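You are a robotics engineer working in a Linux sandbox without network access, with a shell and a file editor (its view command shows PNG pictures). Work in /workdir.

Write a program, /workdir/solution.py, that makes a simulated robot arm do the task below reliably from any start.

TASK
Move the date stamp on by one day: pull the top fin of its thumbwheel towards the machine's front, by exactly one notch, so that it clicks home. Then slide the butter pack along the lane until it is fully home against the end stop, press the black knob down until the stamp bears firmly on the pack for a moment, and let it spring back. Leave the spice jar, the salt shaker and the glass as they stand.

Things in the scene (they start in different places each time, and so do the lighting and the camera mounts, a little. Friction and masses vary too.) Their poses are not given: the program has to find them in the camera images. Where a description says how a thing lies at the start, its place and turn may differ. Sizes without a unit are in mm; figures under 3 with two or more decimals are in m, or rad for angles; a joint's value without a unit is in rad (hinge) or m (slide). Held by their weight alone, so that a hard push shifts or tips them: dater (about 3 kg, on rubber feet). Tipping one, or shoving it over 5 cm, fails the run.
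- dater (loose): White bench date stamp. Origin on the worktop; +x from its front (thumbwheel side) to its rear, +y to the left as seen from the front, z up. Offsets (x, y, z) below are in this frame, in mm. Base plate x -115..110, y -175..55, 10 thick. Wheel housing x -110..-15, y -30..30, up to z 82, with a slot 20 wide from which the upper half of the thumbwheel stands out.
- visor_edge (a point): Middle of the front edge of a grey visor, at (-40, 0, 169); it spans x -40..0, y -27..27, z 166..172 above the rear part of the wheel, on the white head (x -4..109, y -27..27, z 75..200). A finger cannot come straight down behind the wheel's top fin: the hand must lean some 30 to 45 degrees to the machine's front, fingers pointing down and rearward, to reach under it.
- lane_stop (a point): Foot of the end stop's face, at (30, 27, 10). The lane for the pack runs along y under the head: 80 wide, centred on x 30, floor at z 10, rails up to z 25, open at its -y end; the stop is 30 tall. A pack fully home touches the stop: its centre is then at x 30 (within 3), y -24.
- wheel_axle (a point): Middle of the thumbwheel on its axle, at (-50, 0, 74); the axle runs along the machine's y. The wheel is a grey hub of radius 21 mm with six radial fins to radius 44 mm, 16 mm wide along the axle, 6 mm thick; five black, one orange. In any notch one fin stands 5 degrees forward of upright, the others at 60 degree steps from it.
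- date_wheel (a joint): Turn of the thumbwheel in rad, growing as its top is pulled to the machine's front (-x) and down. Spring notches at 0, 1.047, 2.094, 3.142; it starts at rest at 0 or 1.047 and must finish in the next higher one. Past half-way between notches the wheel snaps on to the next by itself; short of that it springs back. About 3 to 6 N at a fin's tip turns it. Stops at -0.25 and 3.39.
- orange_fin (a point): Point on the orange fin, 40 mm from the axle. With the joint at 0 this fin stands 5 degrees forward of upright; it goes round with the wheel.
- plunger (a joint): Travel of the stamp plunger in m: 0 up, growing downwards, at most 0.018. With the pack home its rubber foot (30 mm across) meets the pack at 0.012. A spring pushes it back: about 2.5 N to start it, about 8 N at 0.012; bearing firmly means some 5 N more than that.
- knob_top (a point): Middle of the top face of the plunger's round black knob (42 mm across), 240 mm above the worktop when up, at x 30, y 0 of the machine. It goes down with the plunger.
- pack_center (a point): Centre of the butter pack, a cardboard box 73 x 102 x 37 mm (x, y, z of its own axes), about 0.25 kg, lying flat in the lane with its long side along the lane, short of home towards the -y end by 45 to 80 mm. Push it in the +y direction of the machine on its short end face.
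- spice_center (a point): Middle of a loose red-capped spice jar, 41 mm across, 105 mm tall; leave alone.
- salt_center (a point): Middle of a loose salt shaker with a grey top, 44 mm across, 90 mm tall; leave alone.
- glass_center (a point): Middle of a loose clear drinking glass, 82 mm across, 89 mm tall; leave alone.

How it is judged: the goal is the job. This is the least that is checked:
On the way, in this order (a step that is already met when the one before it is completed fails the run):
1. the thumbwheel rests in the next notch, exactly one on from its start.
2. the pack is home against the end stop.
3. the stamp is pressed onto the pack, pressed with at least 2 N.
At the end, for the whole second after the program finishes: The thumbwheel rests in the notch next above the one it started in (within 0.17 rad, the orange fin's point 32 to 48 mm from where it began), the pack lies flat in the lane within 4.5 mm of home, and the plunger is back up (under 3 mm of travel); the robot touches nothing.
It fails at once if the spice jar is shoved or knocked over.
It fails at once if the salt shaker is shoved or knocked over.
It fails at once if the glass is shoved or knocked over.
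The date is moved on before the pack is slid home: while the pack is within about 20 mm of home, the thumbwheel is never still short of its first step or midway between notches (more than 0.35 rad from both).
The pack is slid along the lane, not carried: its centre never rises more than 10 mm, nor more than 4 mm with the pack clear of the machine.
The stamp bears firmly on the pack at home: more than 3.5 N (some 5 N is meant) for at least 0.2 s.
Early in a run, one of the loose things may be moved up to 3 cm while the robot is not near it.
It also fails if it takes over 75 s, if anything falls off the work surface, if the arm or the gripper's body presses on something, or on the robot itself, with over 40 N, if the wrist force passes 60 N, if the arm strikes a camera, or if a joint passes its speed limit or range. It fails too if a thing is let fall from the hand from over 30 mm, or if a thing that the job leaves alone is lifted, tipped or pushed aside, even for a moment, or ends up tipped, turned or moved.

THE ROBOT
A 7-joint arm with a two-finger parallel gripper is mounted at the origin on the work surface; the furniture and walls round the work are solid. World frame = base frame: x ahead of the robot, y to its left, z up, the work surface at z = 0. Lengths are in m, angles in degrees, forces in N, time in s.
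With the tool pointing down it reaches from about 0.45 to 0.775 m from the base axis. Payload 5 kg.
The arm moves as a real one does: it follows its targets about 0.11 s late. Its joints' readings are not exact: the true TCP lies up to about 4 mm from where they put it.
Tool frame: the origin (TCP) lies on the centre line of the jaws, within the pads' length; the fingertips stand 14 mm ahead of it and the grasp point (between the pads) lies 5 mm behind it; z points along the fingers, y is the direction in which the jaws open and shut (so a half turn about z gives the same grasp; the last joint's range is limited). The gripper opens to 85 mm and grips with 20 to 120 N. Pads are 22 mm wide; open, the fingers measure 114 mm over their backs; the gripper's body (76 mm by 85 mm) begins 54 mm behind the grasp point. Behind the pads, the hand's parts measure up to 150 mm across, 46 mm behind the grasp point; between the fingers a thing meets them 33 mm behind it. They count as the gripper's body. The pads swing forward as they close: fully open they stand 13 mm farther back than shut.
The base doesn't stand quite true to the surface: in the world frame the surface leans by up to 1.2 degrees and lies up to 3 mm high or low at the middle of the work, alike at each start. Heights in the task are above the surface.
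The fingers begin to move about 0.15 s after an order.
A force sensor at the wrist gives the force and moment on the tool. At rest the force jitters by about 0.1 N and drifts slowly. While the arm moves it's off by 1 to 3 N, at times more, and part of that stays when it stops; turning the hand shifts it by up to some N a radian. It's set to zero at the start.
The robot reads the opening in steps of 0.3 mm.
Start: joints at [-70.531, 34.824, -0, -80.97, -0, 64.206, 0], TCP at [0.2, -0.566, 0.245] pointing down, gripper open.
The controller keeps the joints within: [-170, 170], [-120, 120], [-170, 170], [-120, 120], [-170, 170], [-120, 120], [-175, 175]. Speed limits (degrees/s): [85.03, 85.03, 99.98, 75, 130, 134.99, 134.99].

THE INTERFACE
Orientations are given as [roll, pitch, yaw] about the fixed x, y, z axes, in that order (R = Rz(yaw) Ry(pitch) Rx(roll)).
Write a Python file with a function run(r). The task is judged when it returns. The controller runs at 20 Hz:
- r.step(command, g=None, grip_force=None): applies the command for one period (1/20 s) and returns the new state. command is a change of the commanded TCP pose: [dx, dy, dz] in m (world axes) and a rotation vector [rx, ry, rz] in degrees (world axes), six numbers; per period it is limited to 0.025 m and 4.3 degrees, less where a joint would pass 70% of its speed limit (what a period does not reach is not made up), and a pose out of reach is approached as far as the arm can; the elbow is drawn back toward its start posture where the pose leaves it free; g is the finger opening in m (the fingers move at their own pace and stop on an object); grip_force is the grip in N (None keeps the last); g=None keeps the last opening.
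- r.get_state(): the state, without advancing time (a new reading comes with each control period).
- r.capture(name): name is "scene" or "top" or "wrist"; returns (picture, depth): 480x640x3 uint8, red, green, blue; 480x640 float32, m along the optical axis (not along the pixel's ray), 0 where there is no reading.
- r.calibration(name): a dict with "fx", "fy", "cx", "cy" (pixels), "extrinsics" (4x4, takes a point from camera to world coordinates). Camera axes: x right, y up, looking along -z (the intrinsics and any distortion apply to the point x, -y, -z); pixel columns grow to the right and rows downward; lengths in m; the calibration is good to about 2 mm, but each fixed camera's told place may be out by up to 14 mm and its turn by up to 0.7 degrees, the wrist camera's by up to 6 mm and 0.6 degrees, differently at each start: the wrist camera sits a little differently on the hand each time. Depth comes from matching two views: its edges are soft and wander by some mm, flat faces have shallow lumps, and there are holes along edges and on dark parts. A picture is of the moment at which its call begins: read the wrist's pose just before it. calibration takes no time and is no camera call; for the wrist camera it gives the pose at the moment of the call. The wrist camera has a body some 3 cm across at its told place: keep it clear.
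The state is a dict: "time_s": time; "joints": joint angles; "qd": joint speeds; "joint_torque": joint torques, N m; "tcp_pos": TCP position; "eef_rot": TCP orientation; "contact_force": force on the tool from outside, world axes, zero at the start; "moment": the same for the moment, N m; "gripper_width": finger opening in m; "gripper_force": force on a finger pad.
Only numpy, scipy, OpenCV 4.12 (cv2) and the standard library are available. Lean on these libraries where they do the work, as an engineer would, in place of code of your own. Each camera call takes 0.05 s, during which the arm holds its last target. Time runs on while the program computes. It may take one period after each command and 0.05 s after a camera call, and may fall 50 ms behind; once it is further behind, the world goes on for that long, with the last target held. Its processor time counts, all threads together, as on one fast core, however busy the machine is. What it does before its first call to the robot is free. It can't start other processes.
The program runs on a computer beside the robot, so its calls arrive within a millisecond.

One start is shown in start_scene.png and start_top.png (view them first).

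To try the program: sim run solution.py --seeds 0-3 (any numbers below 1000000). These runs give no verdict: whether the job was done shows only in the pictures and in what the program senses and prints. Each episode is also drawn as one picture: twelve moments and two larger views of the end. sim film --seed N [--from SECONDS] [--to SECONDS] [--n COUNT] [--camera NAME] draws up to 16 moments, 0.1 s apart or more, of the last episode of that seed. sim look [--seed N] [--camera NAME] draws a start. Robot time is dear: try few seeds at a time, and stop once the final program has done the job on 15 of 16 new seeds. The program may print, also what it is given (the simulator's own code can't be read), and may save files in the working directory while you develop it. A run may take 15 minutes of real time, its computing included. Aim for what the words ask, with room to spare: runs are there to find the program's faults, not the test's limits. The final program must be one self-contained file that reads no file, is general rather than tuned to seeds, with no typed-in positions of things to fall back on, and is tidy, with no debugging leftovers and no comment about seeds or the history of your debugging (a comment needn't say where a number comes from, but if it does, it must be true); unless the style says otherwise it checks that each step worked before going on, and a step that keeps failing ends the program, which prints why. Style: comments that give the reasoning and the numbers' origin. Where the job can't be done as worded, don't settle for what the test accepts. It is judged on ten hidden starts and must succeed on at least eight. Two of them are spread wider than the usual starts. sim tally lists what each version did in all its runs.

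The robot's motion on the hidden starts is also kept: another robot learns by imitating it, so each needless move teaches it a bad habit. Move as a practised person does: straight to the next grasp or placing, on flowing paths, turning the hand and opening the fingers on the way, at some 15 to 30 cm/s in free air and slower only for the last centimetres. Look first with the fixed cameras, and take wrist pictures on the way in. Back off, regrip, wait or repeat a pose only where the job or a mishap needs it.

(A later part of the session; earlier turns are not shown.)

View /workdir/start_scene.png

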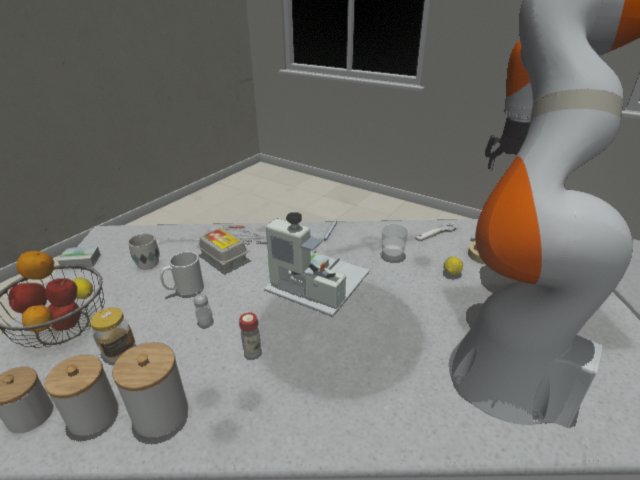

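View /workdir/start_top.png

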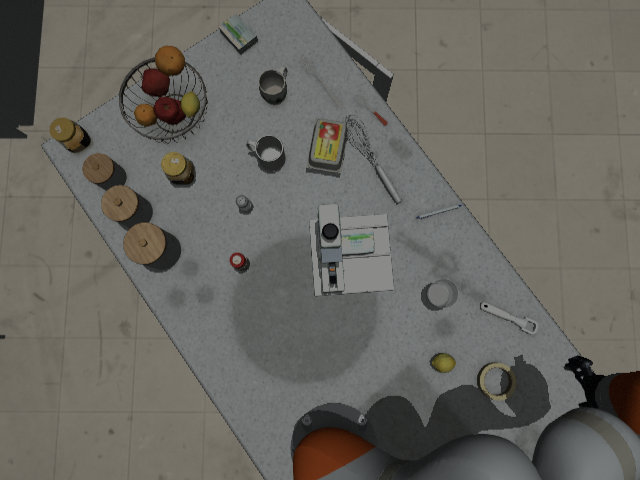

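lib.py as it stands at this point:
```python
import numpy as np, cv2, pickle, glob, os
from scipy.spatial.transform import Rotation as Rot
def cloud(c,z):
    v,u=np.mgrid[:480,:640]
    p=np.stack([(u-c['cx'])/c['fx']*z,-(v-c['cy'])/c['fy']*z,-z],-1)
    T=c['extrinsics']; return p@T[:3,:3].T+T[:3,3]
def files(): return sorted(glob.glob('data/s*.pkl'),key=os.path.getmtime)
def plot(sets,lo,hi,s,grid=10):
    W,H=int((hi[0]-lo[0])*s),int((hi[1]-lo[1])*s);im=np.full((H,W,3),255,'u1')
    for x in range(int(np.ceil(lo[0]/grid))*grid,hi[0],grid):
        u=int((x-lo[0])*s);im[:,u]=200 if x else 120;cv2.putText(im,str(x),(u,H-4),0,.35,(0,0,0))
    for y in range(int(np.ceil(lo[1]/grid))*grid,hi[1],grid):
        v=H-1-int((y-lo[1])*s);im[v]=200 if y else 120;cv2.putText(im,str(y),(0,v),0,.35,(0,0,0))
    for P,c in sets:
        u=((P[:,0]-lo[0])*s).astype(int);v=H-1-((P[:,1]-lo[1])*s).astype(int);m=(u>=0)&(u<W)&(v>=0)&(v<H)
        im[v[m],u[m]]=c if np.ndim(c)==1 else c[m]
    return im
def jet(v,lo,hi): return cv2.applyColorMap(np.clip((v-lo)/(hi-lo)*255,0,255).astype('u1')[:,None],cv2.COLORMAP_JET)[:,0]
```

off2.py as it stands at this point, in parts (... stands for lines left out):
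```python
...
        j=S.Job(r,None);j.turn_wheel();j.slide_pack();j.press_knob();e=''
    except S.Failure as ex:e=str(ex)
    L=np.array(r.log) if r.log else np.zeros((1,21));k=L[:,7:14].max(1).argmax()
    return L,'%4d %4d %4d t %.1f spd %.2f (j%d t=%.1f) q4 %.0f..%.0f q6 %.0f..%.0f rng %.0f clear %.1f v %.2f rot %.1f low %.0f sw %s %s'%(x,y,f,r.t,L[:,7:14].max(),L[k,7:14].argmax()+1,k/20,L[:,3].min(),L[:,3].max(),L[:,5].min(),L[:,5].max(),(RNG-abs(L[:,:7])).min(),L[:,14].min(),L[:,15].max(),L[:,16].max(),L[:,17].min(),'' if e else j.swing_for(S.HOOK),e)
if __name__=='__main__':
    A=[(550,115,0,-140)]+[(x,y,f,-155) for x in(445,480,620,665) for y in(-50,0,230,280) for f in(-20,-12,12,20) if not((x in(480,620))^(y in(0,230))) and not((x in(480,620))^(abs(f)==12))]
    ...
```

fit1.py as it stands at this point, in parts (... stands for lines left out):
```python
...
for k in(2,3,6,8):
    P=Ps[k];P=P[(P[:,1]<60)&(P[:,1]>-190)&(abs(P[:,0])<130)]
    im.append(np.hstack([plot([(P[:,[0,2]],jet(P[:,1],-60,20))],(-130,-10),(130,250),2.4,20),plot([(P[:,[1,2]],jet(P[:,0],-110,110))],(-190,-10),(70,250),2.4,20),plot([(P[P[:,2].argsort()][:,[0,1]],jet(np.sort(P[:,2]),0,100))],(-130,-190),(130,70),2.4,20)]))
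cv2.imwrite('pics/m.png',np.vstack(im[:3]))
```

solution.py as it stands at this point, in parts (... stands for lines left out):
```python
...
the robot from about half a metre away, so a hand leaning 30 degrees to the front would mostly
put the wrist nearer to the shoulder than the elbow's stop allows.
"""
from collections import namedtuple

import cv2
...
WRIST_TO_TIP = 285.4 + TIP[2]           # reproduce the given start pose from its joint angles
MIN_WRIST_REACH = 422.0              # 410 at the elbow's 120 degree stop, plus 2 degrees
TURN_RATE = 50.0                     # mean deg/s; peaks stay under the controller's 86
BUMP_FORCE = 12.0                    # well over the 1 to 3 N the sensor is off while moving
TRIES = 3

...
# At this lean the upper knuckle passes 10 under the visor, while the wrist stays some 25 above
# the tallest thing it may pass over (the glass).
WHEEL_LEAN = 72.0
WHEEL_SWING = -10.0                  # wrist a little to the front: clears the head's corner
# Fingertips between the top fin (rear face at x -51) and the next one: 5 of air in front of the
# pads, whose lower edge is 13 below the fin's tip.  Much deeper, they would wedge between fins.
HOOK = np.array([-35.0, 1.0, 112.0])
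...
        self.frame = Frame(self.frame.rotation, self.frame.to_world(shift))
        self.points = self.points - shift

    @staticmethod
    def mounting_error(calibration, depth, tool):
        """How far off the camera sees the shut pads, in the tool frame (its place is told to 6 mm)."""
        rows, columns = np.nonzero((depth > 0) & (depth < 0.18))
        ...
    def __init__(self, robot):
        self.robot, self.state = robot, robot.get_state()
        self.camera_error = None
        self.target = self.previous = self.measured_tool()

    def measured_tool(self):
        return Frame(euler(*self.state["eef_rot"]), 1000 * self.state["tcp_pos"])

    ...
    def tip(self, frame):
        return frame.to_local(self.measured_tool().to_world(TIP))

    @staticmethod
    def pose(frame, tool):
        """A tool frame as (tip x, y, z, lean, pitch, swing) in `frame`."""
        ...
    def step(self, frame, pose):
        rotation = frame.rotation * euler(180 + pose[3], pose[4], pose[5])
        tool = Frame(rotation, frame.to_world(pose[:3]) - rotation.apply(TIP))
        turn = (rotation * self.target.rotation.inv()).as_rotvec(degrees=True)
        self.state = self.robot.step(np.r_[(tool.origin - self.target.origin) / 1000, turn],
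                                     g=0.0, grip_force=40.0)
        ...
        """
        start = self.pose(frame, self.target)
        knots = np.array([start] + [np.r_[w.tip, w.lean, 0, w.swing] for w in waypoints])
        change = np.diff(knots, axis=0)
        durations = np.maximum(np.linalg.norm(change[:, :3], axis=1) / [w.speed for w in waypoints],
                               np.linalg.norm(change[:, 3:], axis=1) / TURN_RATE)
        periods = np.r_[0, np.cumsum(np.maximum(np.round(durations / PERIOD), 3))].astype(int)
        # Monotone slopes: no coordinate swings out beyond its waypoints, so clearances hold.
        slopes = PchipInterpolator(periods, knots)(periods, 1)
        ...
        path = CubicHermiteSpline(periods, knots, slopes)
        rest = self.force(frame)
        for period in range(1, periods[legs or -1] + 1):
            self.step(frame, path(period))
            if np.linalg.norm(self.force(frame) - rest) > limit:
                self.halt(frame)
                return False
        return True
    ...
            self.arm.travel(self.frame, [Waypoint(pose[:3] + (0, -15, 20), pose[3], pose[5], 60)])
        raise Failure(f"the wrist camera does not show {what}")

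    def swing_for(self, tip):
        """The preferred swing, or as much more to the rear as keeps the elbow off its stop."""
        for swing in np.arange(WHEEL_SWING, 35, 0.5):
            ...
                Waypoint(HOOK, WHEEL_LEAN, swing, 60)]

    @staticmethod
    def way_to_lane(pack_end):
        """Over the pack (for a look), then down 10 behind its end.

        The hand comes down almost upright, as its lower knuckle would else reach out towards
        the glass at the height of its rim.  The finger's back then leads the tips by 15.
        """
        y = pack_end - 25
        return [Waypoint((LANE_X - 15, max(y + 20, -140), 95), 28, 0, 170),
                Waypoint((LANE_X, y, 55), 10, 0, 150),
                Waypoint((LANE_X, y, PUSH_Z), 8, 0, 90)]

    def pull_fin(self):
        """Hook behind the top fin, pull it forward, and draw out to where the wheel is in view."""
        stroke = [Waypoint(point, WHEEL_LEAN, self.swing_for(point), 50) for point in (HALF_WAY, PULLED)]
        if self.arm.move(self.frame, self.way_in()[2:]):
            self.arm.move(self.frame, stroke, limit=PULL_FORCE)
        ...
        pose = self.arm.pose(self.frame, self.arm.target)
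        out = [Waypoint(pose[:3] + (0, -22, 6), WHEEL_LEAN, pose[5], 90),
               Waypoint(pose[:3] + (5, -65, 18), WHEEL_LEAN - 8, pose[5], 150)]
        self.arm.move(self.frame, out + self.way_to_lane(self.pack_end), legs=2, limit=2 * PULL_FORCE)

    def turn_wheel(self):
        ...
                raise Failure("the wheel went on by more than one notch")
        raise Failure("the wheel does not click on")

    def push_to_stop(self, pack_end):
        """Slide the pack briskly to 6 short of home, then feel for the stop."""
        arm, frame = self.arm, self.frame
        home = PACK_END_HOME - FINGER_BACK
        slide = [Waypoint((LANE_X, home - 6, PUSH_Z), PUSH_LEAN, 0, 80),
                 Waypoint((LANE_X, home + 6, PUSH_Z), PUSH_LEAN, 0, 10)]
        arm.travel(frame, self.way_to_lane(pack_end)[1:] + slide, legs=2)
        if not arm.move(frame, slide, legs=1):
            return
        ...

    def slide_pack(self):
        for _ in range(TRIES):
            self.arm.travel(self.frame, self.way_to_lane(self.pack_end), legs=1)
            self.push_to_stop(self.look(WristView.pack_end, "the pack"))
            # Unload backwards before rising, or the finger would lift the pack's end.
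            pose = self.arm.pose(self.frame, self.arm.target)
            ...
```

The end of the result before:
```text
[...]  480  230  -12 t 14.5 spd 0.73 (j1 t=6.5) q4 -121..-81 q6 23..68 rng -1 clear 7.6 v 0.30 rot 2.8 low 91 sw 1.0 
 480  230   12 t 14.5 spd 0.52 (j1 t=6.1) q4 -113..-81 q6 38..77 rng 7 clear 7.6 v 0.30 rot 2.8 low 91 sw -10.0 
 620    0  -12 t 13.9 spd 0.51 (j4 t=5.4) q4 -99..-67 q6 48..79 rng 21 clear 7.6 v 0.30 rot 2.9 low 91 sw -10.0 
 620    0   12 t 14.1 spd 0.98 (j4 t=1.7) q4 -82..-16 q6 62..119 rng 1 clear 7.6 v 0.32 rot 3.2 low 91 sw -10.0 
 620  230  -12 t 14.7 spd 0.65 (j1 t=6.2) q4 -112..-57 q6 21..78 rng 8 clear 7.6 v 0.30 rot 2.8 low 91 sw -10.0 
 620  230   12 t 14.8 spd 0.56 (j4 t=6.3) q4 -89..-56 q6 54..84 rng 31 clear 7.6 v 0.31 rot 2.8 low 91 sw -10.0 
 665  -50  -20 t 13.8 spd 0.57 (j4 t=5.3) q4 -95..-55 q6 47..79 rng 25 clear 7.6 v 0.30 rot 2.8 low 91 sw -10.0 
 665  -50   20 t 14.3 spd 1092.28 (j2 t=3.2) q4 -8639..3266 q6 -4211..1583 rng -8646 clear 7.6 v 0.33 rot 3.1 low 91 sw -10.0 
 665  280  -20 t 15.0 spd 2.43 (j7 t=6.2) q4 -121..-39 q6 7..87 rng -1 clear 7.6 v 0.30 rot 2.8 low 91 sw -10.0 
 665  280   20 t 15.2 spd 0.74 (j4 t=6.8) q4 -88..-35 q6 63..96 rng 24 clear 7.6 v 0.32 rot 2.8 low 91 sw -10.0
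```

```bash
cd /workdir; python3 - <<'E'
s=open('solution.py').read()
def rep(a,b):
    global s
    assert s.count(a)==1,(s.count(a),a); s=s.replace(a,b)
rep("from collections import namedtuple","from collections import deque, namedtuple")
rep("BUMP_FORCE =","""WRIST_SPEED = 230.0                  # mean mm/s; keeps the base joint under 70% of its limit
LAG_WEIGHTS = (0.10, 0.15, 0.38, 0.34, 0.03)  # fitted: the TCP as a mix of the last five targets
BUMP_FORCE =""")
rep("WHEEL_SWING = -10.0                  # wrist a little to the front: clears the head's corner\n",
"SWING_RANGE = (-28.0, 0.0)           # with the wrist to the front, the head's corner is well clear\n")
rep('''        self.target = self.previous = self.measured_tool()
''','''        self.target = self.previous = self.measured_tool()
        self.sent = deque([self.target] * len(LAG_WEIGHTS), maxlen=len(LAG_WEIGHTS))
''')
a=s.index('        turn = (rotation * self.target.rotation.inv())');b=s.index('    def halt(')
s=s[:a]+'''        last, before = self.sent[-1], self.state["time_s"]
        turn = (rotation * last.rotation.inv()).as_rotvec(degrees=True)
        self.state = self.robot.step(np.r_[(tool.origin - last.origin) / 1000, turn],
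                                     g=0.0, grip_force=40.0)
        held = round((self.state["time_s"] - before) / PERIOD) - 1    # periods spent on a picture
        self.sent.extend([last] * held + [tool])
        self.previous, self.target = self.target, tool

    def note_shortfall(self):
        """The controller drops what a joint's limits forbid; book it, so the next step makes it up."""
        tool = self.measured_tool()
        ahead = np.average([np.r_[sent.origin - tool.origin, (sent.rotation * tool.rotation.inv()).as_rotvec()]
                            for sent in self.sent], axis=0, weights=LAG_WEIGHTS)
        if np.linalg.norm(ahead[:3]) > 1.0 or np.linalg.norm(ahead[3:]) > 0.005:   # twice the fit's error
            shift, turn = -0.3 * ahead[:3], Rotation.from_rotvec(-0.3 * ahead[3:])
            self.sent.extend([Frame(turn * sent.rotation, sent.origin + shift) for sent in self.sent])

'''+s[b:]
a=s.index('        change = np.diff(knots');b=s.index('        periods = np.r_[0')
s=s[:a]+'''        wrists = np.array([knot[:3] - WRIST_TO_TIP * hand_axis(knot[3], knot[5]) for knot in knots])
        durations = np.max([np.linalg.norm(np.diff(part, axis=0), axis=1) / speed for part, speed in
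                            [(knots[:, :3], [w.speed for w in waypoints]),
                             (knots[:, 3:], TURN_RATE), (wrists, WRIST_SPEED)]], axis=0)
'''+s[b:]
rep('''            self.step(frame, path(period))
''','''            self.step(frame, path(period))
            self.note_shortfall()
''')
a=s.index('    def swing_for(');b=s.index('    @staticmethod\n    def way_to_lane')
s=s[:a]+'''    def reachable(self, tip, lean, swing, speed):
        """A waypoint, swung to the rear by as much more as keeps the elbow off its stop."""
        for swing in np.arange(swing, 45, 0.5):
            wrist = self.frame.to_world(tip - WRIST_TO_TIP * hand_axis(lean, swing))
            if np.linalg.norm(wrist - SHOULDER) > MIN_WRIST_REACH:
                return Waypoint(tip, lean, swing, speed)
        raise Failure("the dater stands too close to the robot's base")

    def way_in(self):
        """Along the fingers' own axis to the wheel: far look, near look, 3 cm short, hooked."""
        # The arm is neither stretched nor folded, nor its wrist straight, with the fingers
        # pointing across the line from the base and some 25 degrees outwards.
        x, y, _ = self.frame.rotation.apply(self.frame.origin, inverse=True)
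        hook = self.reachable(HOOK, WHEEL_LEAN, np.clip(np.degrees(np.arctan2(y, x)) - 25, *SWING_RANGE), 60)
        axis = hand_axis(hook.lean, hook.swing)
        return [self.reachable(HOOK - 280 * axis, hook.lean - 14, hook.swing, 230),
                self.reachable(HOOK - 130 * axis, hook.lean, hook.swing, 210),
                self.reachable(HOOK - 30 * axis, hook.lean, hook.swing, 150),
                hook]

'''+s[b:]
a=s.index('        stroke = [Waypoint(point');b=s.index('        self.arm.move(self.frame, out +')
s=s[:a]+'''        *_, short, hook = self.way_in()
        stroke = [self.reachable(point, WHEEL_LEAN, hook.swing, 50) for point in (HALF_WAY, PULLED)]
        if self.arm.move(self.frame, [short, hook]):
            self.arm.move(self.frame, stroke, limit=PULL_FORCE)
        # Straight out sideways, so that no fin is dragged back; also the way out of a jam.
        pose = self.arm.pose(self.frame, self.arm.target)
        out = [self.reachable(pose[:3] + (0, -22, 6), WHEEL_LEAN, pose[5], 90),
               self.reachable(pose[:3] + (5, -65, 18), WHEEL_LEAN - 8, pose[5], 150)]
'''+s[b:]
open('solution.py','w').write(s)
s=open('off2.py').read()
s=s.replace("j.swing_for(S.HOOK)","round(j.way_in()[-1].swing)").replace("class R:","S.LAG_WEIGHTS=(0,0,0,0,1)\nclass R:")
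open('off2.py','w').write(s)
E
OMP_NUM_THREADS=1 python3 off2.py
```

```text
 550  115    0 t 14.2 spd 0.56 (j1 t=6.2) q4 -110..-80 q6 42..74 rng 10 clear 8.4 v 0.30 rot 3.2 low 132 sw -13 
 445  -50  -20 t 13.6 spd 0.51 (j1 t=5.4) q4 -118..-81 q6 31..79 rng 2 clear 7.6 v 0.28 rot 3.6 low 91 sw -9 
 445  -50   20 t 14.2 spd 0.40 (j7 t=0.6) q4 -104..-70 q6 48..97 rng 16 clear 7.6 v 0.23 rot 3.6 low 91 sw -28 
 445  280  -20 t 15.1 spd 1.09 (j1 t=6.9) q4 -129..-81 q6 11..66 rng -9 clear 5.8 v 0.30 rot 3.2 low 91 sw 16 
 445  280   20 t 15.0 spd 0.51 (j1 t=6.2) q4 -115..-81 q6 38..74 rng 5 clear 7.6 v 0.30 rot 2.8 low 91 sw -13 
 480    0  -12 t 13.8 spd 0.50 (j1 t=5.1) q4 -118..-81 q6 35..76 rng 2 clear 7.6 v 0.30 rot 3.3 low 91 sw -13 
 480    0   12 t 14.1 spd 0.47 (j4 t=5.2) q4 -111..-81 q6 46..84 rng 9 clear 7.6 v 0.28 rot 3.5 low 91 sw -28 
 480  230  -12 t 14.7 spd 0.74 (j1 t=6.5) q4 -119..-81 q6 23..66 rng 1 clear 7.6 v 0.30 rot 2.9 low 91 sw 1 
 480  230   12 t 14.7 spd 0.53 (j1 t=6.0) q4 -114..-81 q6 38..74 rng 6 clear 7.6 v 0.31 rot 2.8 low 91 sw -11 
 620    0  -12 t 14.2 spd 0.53 (j4 t=5.4) q4 -102..-67 q6 47..74 rng 18 clear 7.6 v 0.30 rot 2.8 low 91 sw -13 
 620    0   12 t 14.4 spd 0.70 (j4 t=5.5) q4 -91..-50 q6 60..85 rng 29 clear 7.6 v 0.30 rot 3.0 low 91 sw -28 
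 620  230  -12 t 14.9 spd 0.58 (j1 t=6.3) q4 -105..-57 q6 34..78 rng 15 clear 7.6 v 0.30 rot 2.9 low 91 sw 0 
 620  230   12 t 15.1 spd 0.63 (j4 t=6.3) q4 -95..-56 q6 46..78 rng 25 clear 7.6 v 0.30 rot 2.8 low 91 sw -17 
 665  -50  -20 t 14.1 spd 0.55 (j4 t=5.3) q4 -95..-55 q6 48..79 rng 25 clear 7.6 v 0.30 rot 2.8 low 91 sw -9 
 665  -50   20 t 14.5 spd 18.80 (j4 t=6.0) q4 -81..42 q6 64..131 rng -11 clear 7.6 v 0.31 rot 3.0 low 91 sw -28 
 665  280  -20 t 15.2 spd 0.70 (j1 t=6.6) q4 -107..-39 q6 19..86 rng 13 clear 7.6 v 0.30 rot 2.9 low 91 sw 0 
 665  280   20 t 15.5 spd 0.84 (j4 t=6.8) q4 -92..-35 q6 49..88 rng 28 clear 7.6 v 0.30 rot 2.8 low 91 sw -22
```

```bash
cd /workdir; python3 - <<'E'
s=open('solution.py').read()
def rep(a,b):
    global s
    assert s.count(a)==1,(s.count(a),a); s=s.replace(a,b)
rep("def way_to_lane(pack_end):","def way_to_lane(pack_end, swing=0.0):")
rep('''        The hand comes down almost''','''        The `swing` it had at the wheel is undone late, when that no longer throws the wrist about.
        The hand comes down almost''')
rep("95), 28, 0, 170)","95), 28, 0.7 * swing, 170)")
rep("55), 10, 0, 150)","55), 10, 0.15 * swing, 150)")
rep("out + self.way_to_lane(self.pack_end), legs=2","out + self.way_to_lane(self.pack_end, out[-1].swing), legs=2")
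rep('''            self.arm.travel(self.frame, self.way_to_lane(self.pack_end), legs=1)
            self.push_to_stop(self.look(WristView.pack_end, "the pack"))''','''            swing = self.arm.pose(self.frame, self.arm.target)[5]
            self.arm.travel(self.frame, self.way_to_lane(self.pack_end, swing), legs=1)
            self.push_to_stop(self.way_to_lane(self.look(WristView.pack_end, "the pack"), swing)[1:])''')
rep("def push_to_stop(self, pack_end):","def push_to_stop(self, way_down):")
rep("self.way_to_lane(pack_end)[1:] + slide","way_down + slide")
open('solution.py','w').write(s)
E
OMP_NUM_THREADS=1 python3 off2.py
cat > wrap.py <<'E'

# ======== development logging ========
import pickle, os, time
_run = run
class _Log:
    def __init__(s, r): s.r, s.steps, s.shots, s.views = r, [], [], []
    def get_state(s): return s.r.get_state()
    def calibration(s, n): return s.r.calibration(n)
    def capture(s, n):
        st, c = s.r.get_state(), s.r.calibration(n); o = s.r.capture(n); s.shots.append((n, st, c) + tuple(o)); return o
    def step(s, c, **k):
        st = s.r.step(c, **k); s.steps.append((np.array(c), st, len(s.views))); return st
def run(r):
    L = _Log(r); init = WristView.__init__
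    def spy(v, arm, *a):
        init(v, arm, *a)
        L.views.append((v.frame.origin, v.frame.rotation.as_matrix()))
        print('t %.2f q %.2f fin' % (arm.state['time_s'], v.quality), v.frame.to_world([-50, 0, 110]).round(1), v.frame.rotation.as_euler('xyz', degrees=True).round(1), 'notch', v.notch(), [len(v.fin_colours(a)) for a in (5, 65)], 'pack', v.pack_end() and round(v.pack_end(), 1), arm.camera_error.round(1) if len(L.views) == 1 else '')
    WristView.__init__ = spy
    try: _run(L)
    finally:
        n = '/workdir/ex/r%d_%d.pkl' % (time.time() % 1e5, os.getpid()); print(n)
        pickle.dump((L.steps, L.shots, L.views), open(n, 'wb'))
E
cat > show.py <<'E'
from lib import *
import sys
f=sys.argv[1] if len(sys.argv)>1 and sys.argv[1]!='-' else sorted(glob.glob('ex/r*.pkl'),key=os.path.getmtime)[-1]
st,sh,vw=pickle.load(open(f,'rb'));t0,t1=(map(float,sys.argv[2:4]) if len(sys.argv)>3 else (0,99))
im=[s[3][...,::-1] for s in sh[1:7]];im+=[im[0]*0]*(6-len(im))
cv2.imwrite('pics/m.png',np.vstack([np.hstack(im[i:i+3]) for i in(0,3)]))
for c,s,k in st:
    o,R=vw[max(k-1,0)];Rt=Rot.from_euler('xyz',s['eef_rot'],degrees=True).as_matrix()
    tip=(s['tcp_pos']*1e3+Rt[:,2]*14-o)@R
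    if t0<=s['time_s']<=t1:print('%.2f'%s['time_s'],k,'v%4.0f'%(np.linalg.norm(c[:3])*2e4),'tip %6.1f %6.1f %6.1f'%tuple(tip),'F %5.1f %5.1f %5.1f'%tuple(s['contact_force']@R))
E
cat solution.py wrap.py > dev.py; sim run dev.py --seeds 0-0; python3 show.py - 2.5 99
```

View /workdir/pics/m.png

```text
 550  115    0 t 14.1 spd 0.57 (j1 t=5.8) q4 -110..-80 q6 42..74 rng 10 clear 8.3 v 0.30 rot 3.0 low 132 sw -13 
 445  -50  -20 t 13.6 spd 0.53 (j1 t=5.3) q4 -118..-81 q6 31..79 rng 2 clear 7.6 v 0.28 rot 3.6 low 91 sw -9 
 445  -50   20 t 14.1 spd 0.40 (j7 t=0.6) q4 -104..-70 q6 48..97 rng 16 clear 7.5 v 0.23 rot 3.6 low 91 sw -28 
 445  280  -20 t 15.0 spd 0.68 (j1 t=6.8) q4 -122..-81 q6 11..66 rng -2 clear 5.8 v 0.30 rot 3.0 low 91 sw 16 
 445  280   20 t 14.9 spd 0.60 (j1 t=6.3) q4 -115..-81 q6 39..74 rng 5 clear 7.6 v 0.30 rot 3.0 low 91 sw -13 
 480    0  -12 t 13.7 spd 0.55 (j1 t=5.2) q4 -118..-81 q6 35..76 rng 2 clear 7.6 v 0.30 rot 3.3 low 91 sw -13 
 480    0   12 t 14.0 spd 0.45 (j1 t=5.3) q4 -111..-81 q6 46..84 rng 9 clear 7.5 v 0.28 rot 3.5 low 91 sw -28 
 480  230  -12 t 14.7 spd 0.68 (j1 t=6.5) q4 -118..-81 q6 23..66 rng 2 clear 7.6 v 0.30 rot 3.0 low 91 sw 1 
 480  230   12 t 14.7 spd 0.59 (j1 t=6.1) q4 -114..-81 q6 38..74 rng 6 clear 7.6 v 0.31 rot 3.0 low 91 sw -11 
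 620    0  -12 t 14.1 spd 0.53 (j1 t=5.5) q4 -102..-67 q6 47..74 rng 18 clear 7.6 v 0.30 rot 3.0 low 91 sw -13 
 620    0   12 t 14.3 spd 0.43 (j4 t=5.5) q4 -91..-55 q6 60..85 rng 29 clear 7.5 v 0.30 rot 3.2 low 91 sw -28 
 620  230  -12 t 14.9 spd 0.58 (j1 t=6.3) q4 -105..-57 q6 34..78 rng 15 clear 7.6 v 0.30 rot 2.9 low 91 sw 0 
 620  230   12 t 15.0 spd 0.49 (j4 t=6.4) q4 -95..-56 q6 46..78 rng 25 clear 7.6 v 0.30 rot 3.1 low 91 sw -17 
 665  -50  -20 t 14.0 spd 0.50 (j1 t=5.4) q4 -95..-55 q6 48..79 rng 25 clear 7.6 v 0.30 rot 2.9 low 91 sw -9 
 665  -50   20 t 14.4 spd 0.86 (j4 t=1.6) q4 -81..-16 q6 64..110 rng 10 clear 7.5 v 0.31 rot 3.2 low 91 sw -28 
 665  280  -20 t 15.2 spd 0.70 (j1 t=6.6) q4 -107..-39 q6 19..86 rng 13 clear 7.6 v 0.30 rot 2.9 low 91 sw 0 
 665  280   20 t 15.4 spd 0.62 (j4 t=6.8) q4 -92..-35 q6 49..88 rng 28 clear 7.5 v 0.30 rot 3.0 low 91 sw -22 
seed 0: ran (15.9 s)
  peaks (forces smoothed over 0.04 s; joint_speed as a share of its limit): {'wrist_N': 25.97, 'joint_speed': 0.64}
  printed:
    t 2.40 q 0.77 fin [515.2 152.1 107.1] [ -0.2   0.3 -10.9] notch 1 [31, 48] pack -133.3 [-3.7  2.7 -2.6]
    t 3.15 q 0.90 fin [516.6 151.5 106.2] [ -0.2   0.2 -11. ] notch 1 [76, 106] pack -131.6 
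    t 5.65 q 0.78 fin [515.3 151.7 105.6] [ -0.5   0.1 -10.7] notch 2 [215, 197] pack None 
    the wheel rests in notch 2
    t 6.45 q 0.88 fin [515.7 149.9 106.9] [ -0.2   0.5 -10.9] notch 2 [244, 190] pack -133.2 
    t 9.50 q 0.85 fin [518.1 148.8 107. ] [ -0.3   0.5 -10.6] notch None [1, 0] pack -74.5 
    the pack is home: its end is at y -74.5
    /workdir/ex/r18210_1365.pkl
seed 0 drawn, picture: /workdir/pics/film_10_0.png
1 run
2.50 1 v 213 tip  -25.9 -267.2  201.5 F  -2.6  -1.8   1.3
2.55 1 v 217 tip  -25.4 -260.7  200.6 F  -2.3  -3.7   2.5
2.60 1 v 220 tip  -25.3 -251.8  199.1 F  -2.2  -3.4   2.2
2.65 1 v 223 tip  -25.5 -241.7  196.8 F  -1.6  -2.0   2.2
2.70 1 v 225 tip  -25.9 -231.2  194.1 F  -2.3  -1.1   1.1
2.75 1 v 226 tip  -26.6 -220.5  190.8 F  -1.6  -0.7   0.6
2.80 1 v 226 tip  -27.5 -210.0  187.2 F  -1.4  -1.7   0.5
2.85 1 v 224 tip  -28.5 -199.5  183.2 F  -1.6  -2.6   2.1
2.90 1 v 221 tip  -29.6 -189.1  179.1 F  -1.7  -2.4   1.7
2.95 1 v 216 tip  -30.6 -178.8  174.9 F  -1.7  -1.7   1.7
3.00 1 v 210 tip  -31.7 -168.8  170.6 F  -2.8  -3.5   1.6
3.05 1 v 202 tip  -32.7 -159.0  166.4 F  -2.5  -2.7   1.9
3.10 1 v 194 tip  -33.5 -149.4  162.4 F  -1.9  -0.7   1.2
3.15 1 v 184 tip  -34.2 -140.1  158.6 F  -2.2  -1.7   0.3
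3.25 2 v 184 tip  -36.2 -125.0  154.1 F  -2.4  -2.3   1.8
3.30 2 v 184 tip  -36.1 -119.8  152.0 F  -2.0  -4.2   1.7
3.35 2 v 183 tip  -36.1 -112.6  149.5 F  -2.4  -3.8   1.7
3.40 2 v 180 tip  -36.1 -104.3  146.7 F  -2.7  -2.8   1.9
3.45 2 v 176 tip  -36.1  -95.8  143.8 F  -2.6  -2.1   2.1
3.50 2 v 170 tip  -36.0  -87.4  141.0 F  -1.9  -1.4   0.6
3.55 2 v 163 tip  -36.0  -79.1  138.2 F  -1.7  -2.4   0.5
3.60 2 v 155 tip  -35.9  -71.0  135.5 F  -2.8  -1.5   0.3
3.65 2 v 145 tip  -35.7  -63.4  133.0 F  -2.7  -1.8   0.8
3.70 2 v 134 tip  -35.6  -56.0  130.6 F  -2.2  -2.0   1.6
3.75 2 v 122 tip  -35.4  -49.2  128.4 F  -2.3  -1.5   1.1
3.80 2 v 108 tip  -35.3  -42.9  126.3 F  -1.8  -1.7   1.7
3.85 2 v  93 tip  -35.1  -37.1  124.5 F  -1.6  -1.4   1.4
3.90 2 v  85 tip  -35.0  -32.1  122.8 F  -1.9  -1.8   0.6
3.95 2 v  85 tip  -35.0  -27.6  121.4 F  -2.4  -1.3   1.0
4.00 2 v  83 tip  -35.0  -23.3  119.9 F  -2.9  -1.6   1.3
4.05 2 v  79 tip  -35.0  -19.3  118.6 F  -2.1  -1.9   1.5
4.10 2 v  73 tip  -35.0  -15.4  117.3 F  -2.0  -2.0   1.3
4.15 2 v  64 tip  -35.0  -11.7  116.1 F  -2.0  -2.1   1.1
4.20 2 v  54 tip  -35.0   -8.3  115.0 F  -1.8  -1.9   1.7
4.25 2 v  41 tip  -35.0   -5.3  114.1 F  -2.1  -1.9   1.6
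4.30 2 v  26 tip  -35.1   -2.8  113.3 F  -2.1  -1.5   1.4
4.35 2 v   9 tip  -35.1   -1.0  112.7 F  -2.2  -1.6   0.8
4.40 2 v  13 tip  -35.1    0.2  112.3 F  -2.5  -1.5   1.2
4.45 2 v  30 tip  -35.4    0.9  112.1 F  -1.8  -1.4   1.0
4.50 2 v  45 tip  -36.1    1.2  111.9 F  -1.5  -1.8   1.3
4.55 2 v  56 tip  -37.6    1.4  111.8 F  -1.4  -1.3   1.1
4.60 2 v  64 tip  -39.8    1.5  111.7 F  -1.5  -1.5   1.3
4.65 2 v  68 tip  -42.3    1.4  111.6 F   3.2  -0.6   1.7
4.70 2 v  68 tip  -45.3    1.3  111.5 F   5.6   0.7   0.8
4.75 2 v  64 tip  -48.3    1.1  111.3 F   8.0   3.0  -1.9
4.80 2 v  56 tip  -51.4    0.9  111.1 F   7.9   2.4  -1.5
4.85 2 v  58 tip  -54.5    0.8  110.9 F   7.4   0.2  -1.3
4.90 2 v  66 tip  -57.5    0.8  110.7 F   5.8  -1.1  -0.4
4.95 2 v  67 tip  -60.7    0.8  110.4 F   2.3  -1.9   0.8
5.00 2 v  58 tip  -64.1    0.9  109.9 F  -1.1  -2.2   1.5
5.05 2 v  41 tip  -67.3    0.9  109.3 F  -2.7  -2.1   1.2
5.10 2 v  16 tip  -70.0    1.0  108.7 F  -3.5  -1.9   0.7
5.15 2 v  31 tip  -71.7    1.0  108.3 F  -3.5  -1.7   0.6
5.20 2 v  77 tip  -72.8    0.4  108.3 F  -2.7  -1.0   0.6
5.25 2 v 108 tip  -73.4   -1.7  108.7 F  -2.5  -1.3   1.1
5.30 2 v 123 tip  -73.5   -5.3  109.7 F  -1.9  -1.0   0.8
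5.35 2 v 119 tip  -73.4  -10.1  111.0 F  -2.2  -1.3   1.8
5.40 2 v 128 tip  -73.1  -15.7  112.5 F  -2.9  -1.2   0.0
5.45 2 v 151 tip  -73.0  -21.5  114.1 F  -2.7  -1.9   0.3
5.50 2 v 164 tip  -72.8  -27.9  116.1 F  -3.1  -2.4   0.1
5.55 2 v 165 tip  -72.2  -35.0  118.5 F  -2.6  -1.5   1.4
5.60 2 v 155 tip  -71.4  -42.5  120.8 F  -2.6  -1.9   1.5
5.65 2 v 136 tip  -70.4  -50.1  123.1 F  -2.9  -2.4   2.4
5.75 3 v 135 tip  -67.1  -61.7  126.0 F  -2.1  -2.3   1.8
5.80 3 v 138 tip  -66.2  -65.9  126.2 F  -2.8  -1.3   0.7
5.85 3 v 145 tip  -64.3  -71.4  126.2 F  -3.1  -2.1   0.8
5.90 3 v 153 tip  -61.0  -77.3  125.9 F  -2.9  -3.3   2.2
5.95 3 v 160 tip  -56.8  -83.3  125.1 F  -1.9  -2.0   2.2
6.00 3 v 167 tip  -51.6  -89.0  123.9 F  -2.1  -1.3   2.4
6.05 3 v 171 tip  -45.6  -94.6  122.4 F  -2.7  -2.1   1.8
6.10 3 v 173 tip  -39.2  -99.9  120.5 F  -2.3  -1.5   2.0
6.15 3 v 172 tip  -32.4 -105.0  118.3 F  -3.0  -1.9   2.1
6.20 3 v 169 tip  -25.4 -109.9  115.8 F  -2.6  -2.2   1.9
6.25 3 v 162 tip  -18.4 -114.5  113.1 F  -2.9  -2.5   1.7
6.30 3 v 153 tip  -11.5 -118.9  110.2 F  -2.8  -3.1   1.4
6.35 3 v 141 tip   -4.9 -123.2  107.2 F  -2.3  -2.2   2.0
6.40 3 v 126 tip    1.1 -127.2  104.0 F  -2.0  -1.6   0.5
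6.45 3 v 110 tip    6.3 -131.1  100.8 F  -1.7  -1.2   0.8
6.55 4 v 120 tip   13.0 -134.9   95.7 F  -2.8  -2.0   1.3
6.60 4 v 135 tip   15.2 -137.7   93.2 F  -3.2  -2.9   1.0
6.65 4 v 145 tip   18.0 -141.4   89.2 F  -1.6  -2.3   1.3
6.70 4 v 147 tip   20.9 -145.2   84.1 F  -0.6  -1.7   2.4
6.75 4 v 141 tip   23.6 -148.9   78.4 F  -1.8  -1.7   1.5
6.80 4 v 128 tip   26.0 -152.2   72.3 F  -2.0  -1.4   0.7
6.85 4 v 110 tip   27.9 -154.8   66.1 F  -0.7  -0.5   1.5
6.90 4 v 109 tip   29.0 -156.4   60.4 F  -2.2  -0.4   1.7
6.95 4 v 120 tip   29.6 -157.2   54.7 F  -2.2  -0.6   1.1
7.00 4 v 121 tip   29.9 -157.6   49.1 F  -2.2  -0.8   0.9
7.05 4 v 111 tip   29.9 -157.9   43.1 F  -2.1  -1.5   0.7
7.10 4 v  92 tip   30.0 -158.0   37.4 F  -2.1  -0.8   0.4
7.15 4 v  62 tip   29.9 -158.1   32.1 F  -2.0  -0.4   0.3
7.20 4 v  23 tip   29.9 -158.1   27.8 F  -2.6  -1.0  -1.0
7.25 4 v  24 tip   29.8 -158.0   25.0 F  -2.5  -0.8  -1.2
7.30 4 v  37 tip   29.9 -157.9   23.3 F  -2.2  -1.6  -0.4
7.35 4 v  53 tip   29.9 -157.0   22.1 F  -1.9  -1.4   0.4
7.40 4 v  68 tip   29.9 -155.1   21.3 F  -2.4  -1.3   0.6
7.45 4 v  81 tip   29.9 -152.4   20.7 F  -2.6  -0.9   0.1
7.50 4 v  92 tip   30.0 -148.8   20.4 F  -2.4  -1.4   0.3
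7.55 4 v  99 tip   30.0 -144.6   20.2 F  -1.8  -1.6   0.2
7.60 4 v 105 tip   29.9 -139.9   20.1 F  -2.3  -1.4  -0.3
7.65 4 v 107 tip   29.9 -134.7   20.2 F  -2.9  -2.3  -0.3
7.70 4 v 107 tip   29.9 -129.3   20.3 F  -2.5  -1.5  -0.8
7.75 4 v 104 tip   29.9 -123.7   20.6 F  -3.0  -1.8   0.2
7.80 4 v  98 tip   29.9 -118.2   20.9 F  -2.1  -1.2  -0.1
7.85 4 v  90 tip   29.9 -112.8   21.3 F  -1.9  -1.5   0.2
7.90 4 v  79 tip   29.9 -107.8   21.7 F  -2.4  -1.0   0.4
7.95 4 v  65 tip   29.9 -103.2   22.0 F  -2.6  -1.5   0.2
8.00 4 v  48 tip   29.9  -99.2   22.4 F  -2.7  -1.9  -0.2
8.05 4 v  29 tip   30.0  -96.0   22.7 F  -2.5  -1.2  -0.6
8.10 4 v  12 tip   30.0  -93.6   22.8 F  -2.2  -1.3   0.2
8.15 4 v  12 tip   29.9  -92.2   22.9 F  -2.6  -1.8  -0.1
8.20 4 v  12 tip   29.9  -91.1   22.9 F  -2.5  -1.6   0.0
8.25 4 v  12 tip   30.0  -90.4   23.0 F  -2.2  -2.1   0.0
8.30 4 v  12 tip   30.0  -89.8   23.0 F  -2.1  -2.0  -0.0
8.35 4 v  12 tip   30.0  -89.1   23.0 F  -2.5  -2.2   0.2
8.40 4 v  12 tip   30.0  -88.5   23.0 F  -2.3  -2.1   0.2
8.45 4 v  12 tip   29.9  -88.0   23.0 F  -2.5  -1.9   0.1
8.50 4 v  12 tip   30.0  -87.4   23.0 F  -2.2  -1.8  -0.1
8.55 4 v  12 tip   29.9  -86.7   22.9 F  -2.2  -2.0  -0.1
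8.60 4 v  12 tip   30.0  -86.1   23.0 F  -2.2  -2.0  -0.2
8.65 4 v  12 tip   30.0  -85.6   23.0 F  -2.2  -2.3  -0.4
8.70 4 v  12 tip   30.0  -84.9   23.0 F  -2.2  -2.1  -0.0
8.75 4 v  12 tip   30.0  -84.3   23.0 F  -2.1  -1.8  -0.1
8.80 4 v  12 tip   29.9  -83.9   22.9 F  -4.3 -10.3   3.4
8.85 4 v  13 tip   30.0  -83.8   22.9 F  -6.0 -15.5   6.2
8.90 4 v  48 tip   30.0  -83.9   23.0 F  -5.0 -12.4   1.0
8.95 4 v  62 tip   29.9  -84.4   23.5 F  -2.9  -0.5  -0.2
9.00 4 v  56 tip   29.9  -85.9   24.4 F  -2.3  -1.1   0.7
9.05 4 v  70 tip   29.9  -88.2   25.7 F  -2.6  -2.0  -0.0
9.10 4 v 115 tip   29.9  -90.5   27.7 F  -2.6  -1.7  -1.0
9.15 4 v 154 tip   29.8  -92.5   31.2 F  -1.9  -1.4  -1.2
9.20 4 v 185 tip   29.8  -94.4   36.8 F  -2.0  -2.0  -1.7
9.25 4 v 207 tip   29.8  -96.3   44.1 F  -2.2  -1.4  -0.9
9.30 4 v 221 tip   29.9  -98.2   53.0 F  -2.4  -1.8  -1.1
9.35 4 v 226 tip   29.9  -99.9   63.0 F  -1.9  -1.5  -0.3
9.40 4 v 222 tip   30.0 -101.6   73.7 F  -3.3  -1.9   1.3
9.45 4 v 209 tip   30.1 -102.9   84.7 F  -2.1  -1.5   1.5
9.50 4 v 188 tip   30.2 -103.9   95.5 F  -2.9  -1.7   1.3
9.60 5 v 192 tip   27.4 -104.4  111.8 F  -1.0  -1.7   1.4
9.65 5 v 199 tip   27.0 -104.7  117.6 F  -1.6  -2.4  -1.6
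9.70 5 v 204 tip   26.9 -104.6  125.7 F  -2.2  -1.6  -1.0
9.75 5 v 207 tip   27.1 -104.2  135.1 F  -2.2  -2.3  -0.1
9.80 5 v 209 tip   27.3 -103.3  145.0 F  -2.5  -1.7   0.5
9.85 5 v 208 tip   27.6 -102.0  155.1 F  -2.6  -1.9   0.8
9.90 5 v 206 tip   27.9 -100.4  165.3 F  -3.3  -1.3  -0.2
9.95 5 v 201 tip   28.1  -98.4  175.4 F  -2.9  -1.2  -0.1
10.00 5 v 195 tip   28.4  -96.2  185.2 F  -2.5  -0.4   0.1
10.05 5 v 186 tip   28.7  -93.7  194.8 F  -2.6  -0.5   0.3
10.10 5 v 176 tip   29.0  -91.0  204.0 F  -1.6  -1.3   0.6
10.15 5 v 164 tip   29.3  -88.0  212.6 F  -2.5  -0.3  -0.0
10.20 5 v 150 tip   29.6  -85.0  220.7 F  -2.7  -0.6   0.4
10.25 5 v 135 tip   29.7  -81.8  227.9 F  -3.6  -1.1   1.1
10.30 5 v 118 tip   29.9  -78.5  234.4 F  -2.1  -1.7   1.5
10.35 5 v 123 tip   30.0  -75.1  240.0 F  -2.1  -2.4   0.4
10.40 5 v 147 tip   30.0  -71.4  244.8 F  -2.8  -2.0   0.8
10.45 5 v 163 tip   30.1  -66.8  249.2 F  -2.6  -2.0  -0.1
10.50 5 v 170 tip   30.1  -61.0  253.3 F  -1.9  -2.6   1.2
10.55 5 v 166 tip   30.1  -54.3  257.0 F  -1.7  -1.9   1.0
10.60 5 v 153 tip   30.1  -47.0  260.5 F  -1.7  -1.5   0.7
10.65 5 v 129 tip   30.1  -39.7  263.4 F  -1.6  -1.1   1.3
10.70 5 v  96 tip   30.0  -32.8  265.6 F  -1.3  -0.3   1.8
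10.75 5 v  81 tip   30.0  -26.8  267.0 F  -2.3  -0.7   1.8
10.80 5 v  93 tip   30.0  -22.0  267.3 F  -2.9  -1.5   1.5
10.85 5 v 103 tip   30.0  -17.9  266.2 F  -2.5  -1.6   0.7
10.90 5 v 106 tip   30.1  -14.1  263.9 F  -1.7  -1.4   0.8
10.95 5 v 100 tip   30.1  -10.5  260.5 F  -1.6  -1.3   0.3
11.00 5 v  84 tip   30.0   -7.3  256.7 F  -2.0  -0.9  -0.4
11.05 5 v  58 tip   30.0   -4.4  253.0 F  -1.4  -0.3  -0.4
11.10 5 v  22 tip   29.9   -2.3  249.7 F  -2.2  -1.1  -1.3
11.15 5 v   8 tip   29.9   -1.0  247.5 F  -2.7  -0.6  -1.1
11.20 5 v   8 tip   29.8   -0.3  246.3 F  -2.7  -0.7  -0.7
11.25 5 v   8 tip   29.9   -0.0  245.7 F  -2.3  -1.1  -0.1
11.30 5 v   8 tip   29.9   -0.0  245.2 F  -2.4  -1.5   0.0
11.35 5 v   8 tip   29.9   -0.0  244.8 F  -2.5  -1.4  -0.0
11.40 5 v   8 tip   30.0    0.0  244.4 F  -2.4  -1.4  -0.0
11.45 5 v   8 tip   30.0    0.0  244.0 F  -2.4  -1.4  -0.2
11.50 5 v   8 tip   30.0   -0.0  243.6 F  -2.4  -1.3  -0.4
11.55 5 v   8 tip   30.0    0.0  243.2 F  -2.3  -1.2   0.0
11.60 5 v   8 tip   30.0    0.0  242.8 F  -2.4  -1.3   0.0
11.65 5 v   8 tip   30.0   -0.0  242.4 F  -2.3  -1.2   0.3
11.70 5 v   8 tip   30.0   -0.0  242.0 F  -2.4  -1.4   0.0
11.75 5 v   8 tip   30.0   -0.1  241.6 F  -2.1  -1.5   0.1
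11.80 5 v   8 tip   29.9   -0.0  241.1 F  -2.3  -1.2   0.1
11.85 5 v   8 tip   30.0   -0.0  240.7 F  -2.3  -1.4   0.2
11.90 5 v   8 tip   30.0   -0.0  240.4 F  -2.4  -1.5   2.6
11.95 5 v   8 tip   30.0    0.0  240.0 F  -2.4  -1.6   2.5
12.00 5 v   8 tip   30.0   -0.0  239.6 F  -2.6  -1.6   2.7
12.05 5 v   8 tip   30.0   -0.0  239.3 F  -2.8  -1.5   2.8
12.10 5 v   8 tip   30.0   -0.0  238.9 F  -2.8  -1.7   3.0
12.15 5 v   8 tip   30.0    0.0  238.5 F  -2.6  -1.6   3.3
12.20 5 v   8 tip   30.0   -0.0  238.1 F  -2.7  -1.8   3.7
12.25 5 v   8 tip   30.0   -0.1  237.7 F  -2.9  -1.5   3.8
12.30 5 v   8 tip   30.0   -0.1  237.3 F  -3.1  -1.6   3.8
12.35 5 v   8 tip   30.0    0.0  236.9 F  -2.9  -1.5   4.0
12.40 5 v   8 tip   30.0   -0.0  236.6 F  -3.3  -1.7   4.2
12.45 5 v   8 tip   30.0   -0.0  236.2 F  -3.3  -1.8   4.7
12.50 5 v   8 tip   30.0   -0.0  235.8 F  -3.1  -1.6   4.7
12.55 5 v   8 tip   30.0   -0.0  235.4 F  -3.1  -1.7   5.0
12.60 5 v   8 tip   30.0   -0.0  235.0 F  -3.0  -1.7   5.1
12.65 5 v   8 tip   30.0   -0.0  234.6 F  -3.1  -1.8   5.3
12.70 5 v   8 tip   30.1   -0.0  234.2 F  -3.1  -2.1   5.4
12.75 5 v   8 tip   30.0   -0.0  233.8 F  -3.4  -2.1   5.7
12.80 5 v   8 tip   30.0   -0.0  233.4 F  -3.3  -1.9   5.8
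12.85 5 v   8 tip   30.0    0.0  233.0 F  -3.4  -2.0   5.9
12.90 5 v   8 tip   30.0   -0.0  232.6 F  -3.3  -2.0   6.0
12.95 5 v   8 tip   30.1   -0.0  232.2 F  -3.3  -2.3   6.3
13.00 5 v   8 tip   30.1   -0.1  231.8 F  -3.2  -2.4   6.4
13.05 5 v   8 tip   30.1   -0.0  231.4 F  -3.3  -2.3   6.7
13.10 5 v   8 tip   30.1   -0.0  231.0 F  -3.3  -2.1   6.7
13.15 5 v   8 tip   30.1   -0.0  230.6 F  -3.2  -2.4   7.0
13.20 5 v   8 tip   30.0   -0.1  230.2 F  -3.4  -2.3   7.3
13.25 5 v   8 tip   30.1   -0.0  229.8 F  -3.4  -2.3   7.4
13.30 5 v   8 tip   30.1   -0.1  229.4 F  -3.3  -2.5   7.2
13.35 5 v   8 tip   30.1   -0.0  229.1 F  -3.4  -2.5   7.8
13.40 5 v   8 tip   30.1    0.0  228.7 F  -4.7  -2.7  16.2
13.45 5 v   0 tip   30.2    0.0  228.6 F  -6.4  -3.2  23.0
13.50 5 v   0 tip   30.2    0.1  228.6 F  -6.9  -3.5  24.9
13.55 5 v   0 tip   30.3    0.1  228.6 F  -7.2  -3.6  25.3
13.60 5 v   0 tip   30.2    0.1  228.6 F  -7.3  -3.7  25.4
13.65 5 v   0 tip   30.2    0.1  228.6 F  -7.2  -3.5  25.4
13.70 5 v   0 tip   30.2    0.1  228.6 F  -7.2  -3.6  25.4
13.75 5 v   0 tip   30.2    0.1  228.6 F  -7.3  -3.7  25.4
13.80 5 v   0 tip   30.2    0.0  228.6 F  -7.3  -3.7  25.4
13.85 5 v   0 tip   30.2    0.1  228.6 F  -7.2  -3.6  25.4
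13.90 5 v   0 tip   30.2    0.0  228.6 F  -7.3  -3.7  25.5
13.95 5 v  14 tip   30.3    0.1  228.6 F  -7.3  -3.6  24.5
14.00 5 v  33 tip   30.2    0.1  228.8 F  -5.8  -3.1  14.3
14.05 5 v  59 tip   30.0   -0.1  229.3 F  -3.4  -2.2   6.2
14.10 5 v  76 tip   30.0   -0.1  230.9 F  -2.8  -1.7   6.1
14.15 5 v  88 tip   29.9   -0.0  233.8 F  -2.7  -1.0   4.3
14.20 5 v  97 tip   30.0   -0.0  237.5 F  -2.3  -1.3   2.9
14.25 5 v 101 tip   29.9   -0.1  241.7 F  -2.2  -1.5  -0.5
14.30 5 v 101 tip   29.9   -0.1  246.4 F  -2.3  -0.9  -0.2
14.35 5 v  97 tip   29.9   -0.1  251.2 F  -2.2  -1.2  -0.2
14.40 5 v  88 tip   30.0   -0.1  256.2 F  -1.8  -1.9  -0.0
14.45 5 v  76 tip   29.9   -0.0  260.9 F  -2.3  -1.1  -0.1
14.50 5 v  59 tip   29.9    0.0  265.2 F  -2.1  -0.8   0.9
14.55 5 v  39 tip   30.0   -0.0  268.9 F  -2.1  -1.2   0.6
14.60 5 v  14 tip   30.0    0.0  271.7 F  -2.4  -1.0   0.9
```

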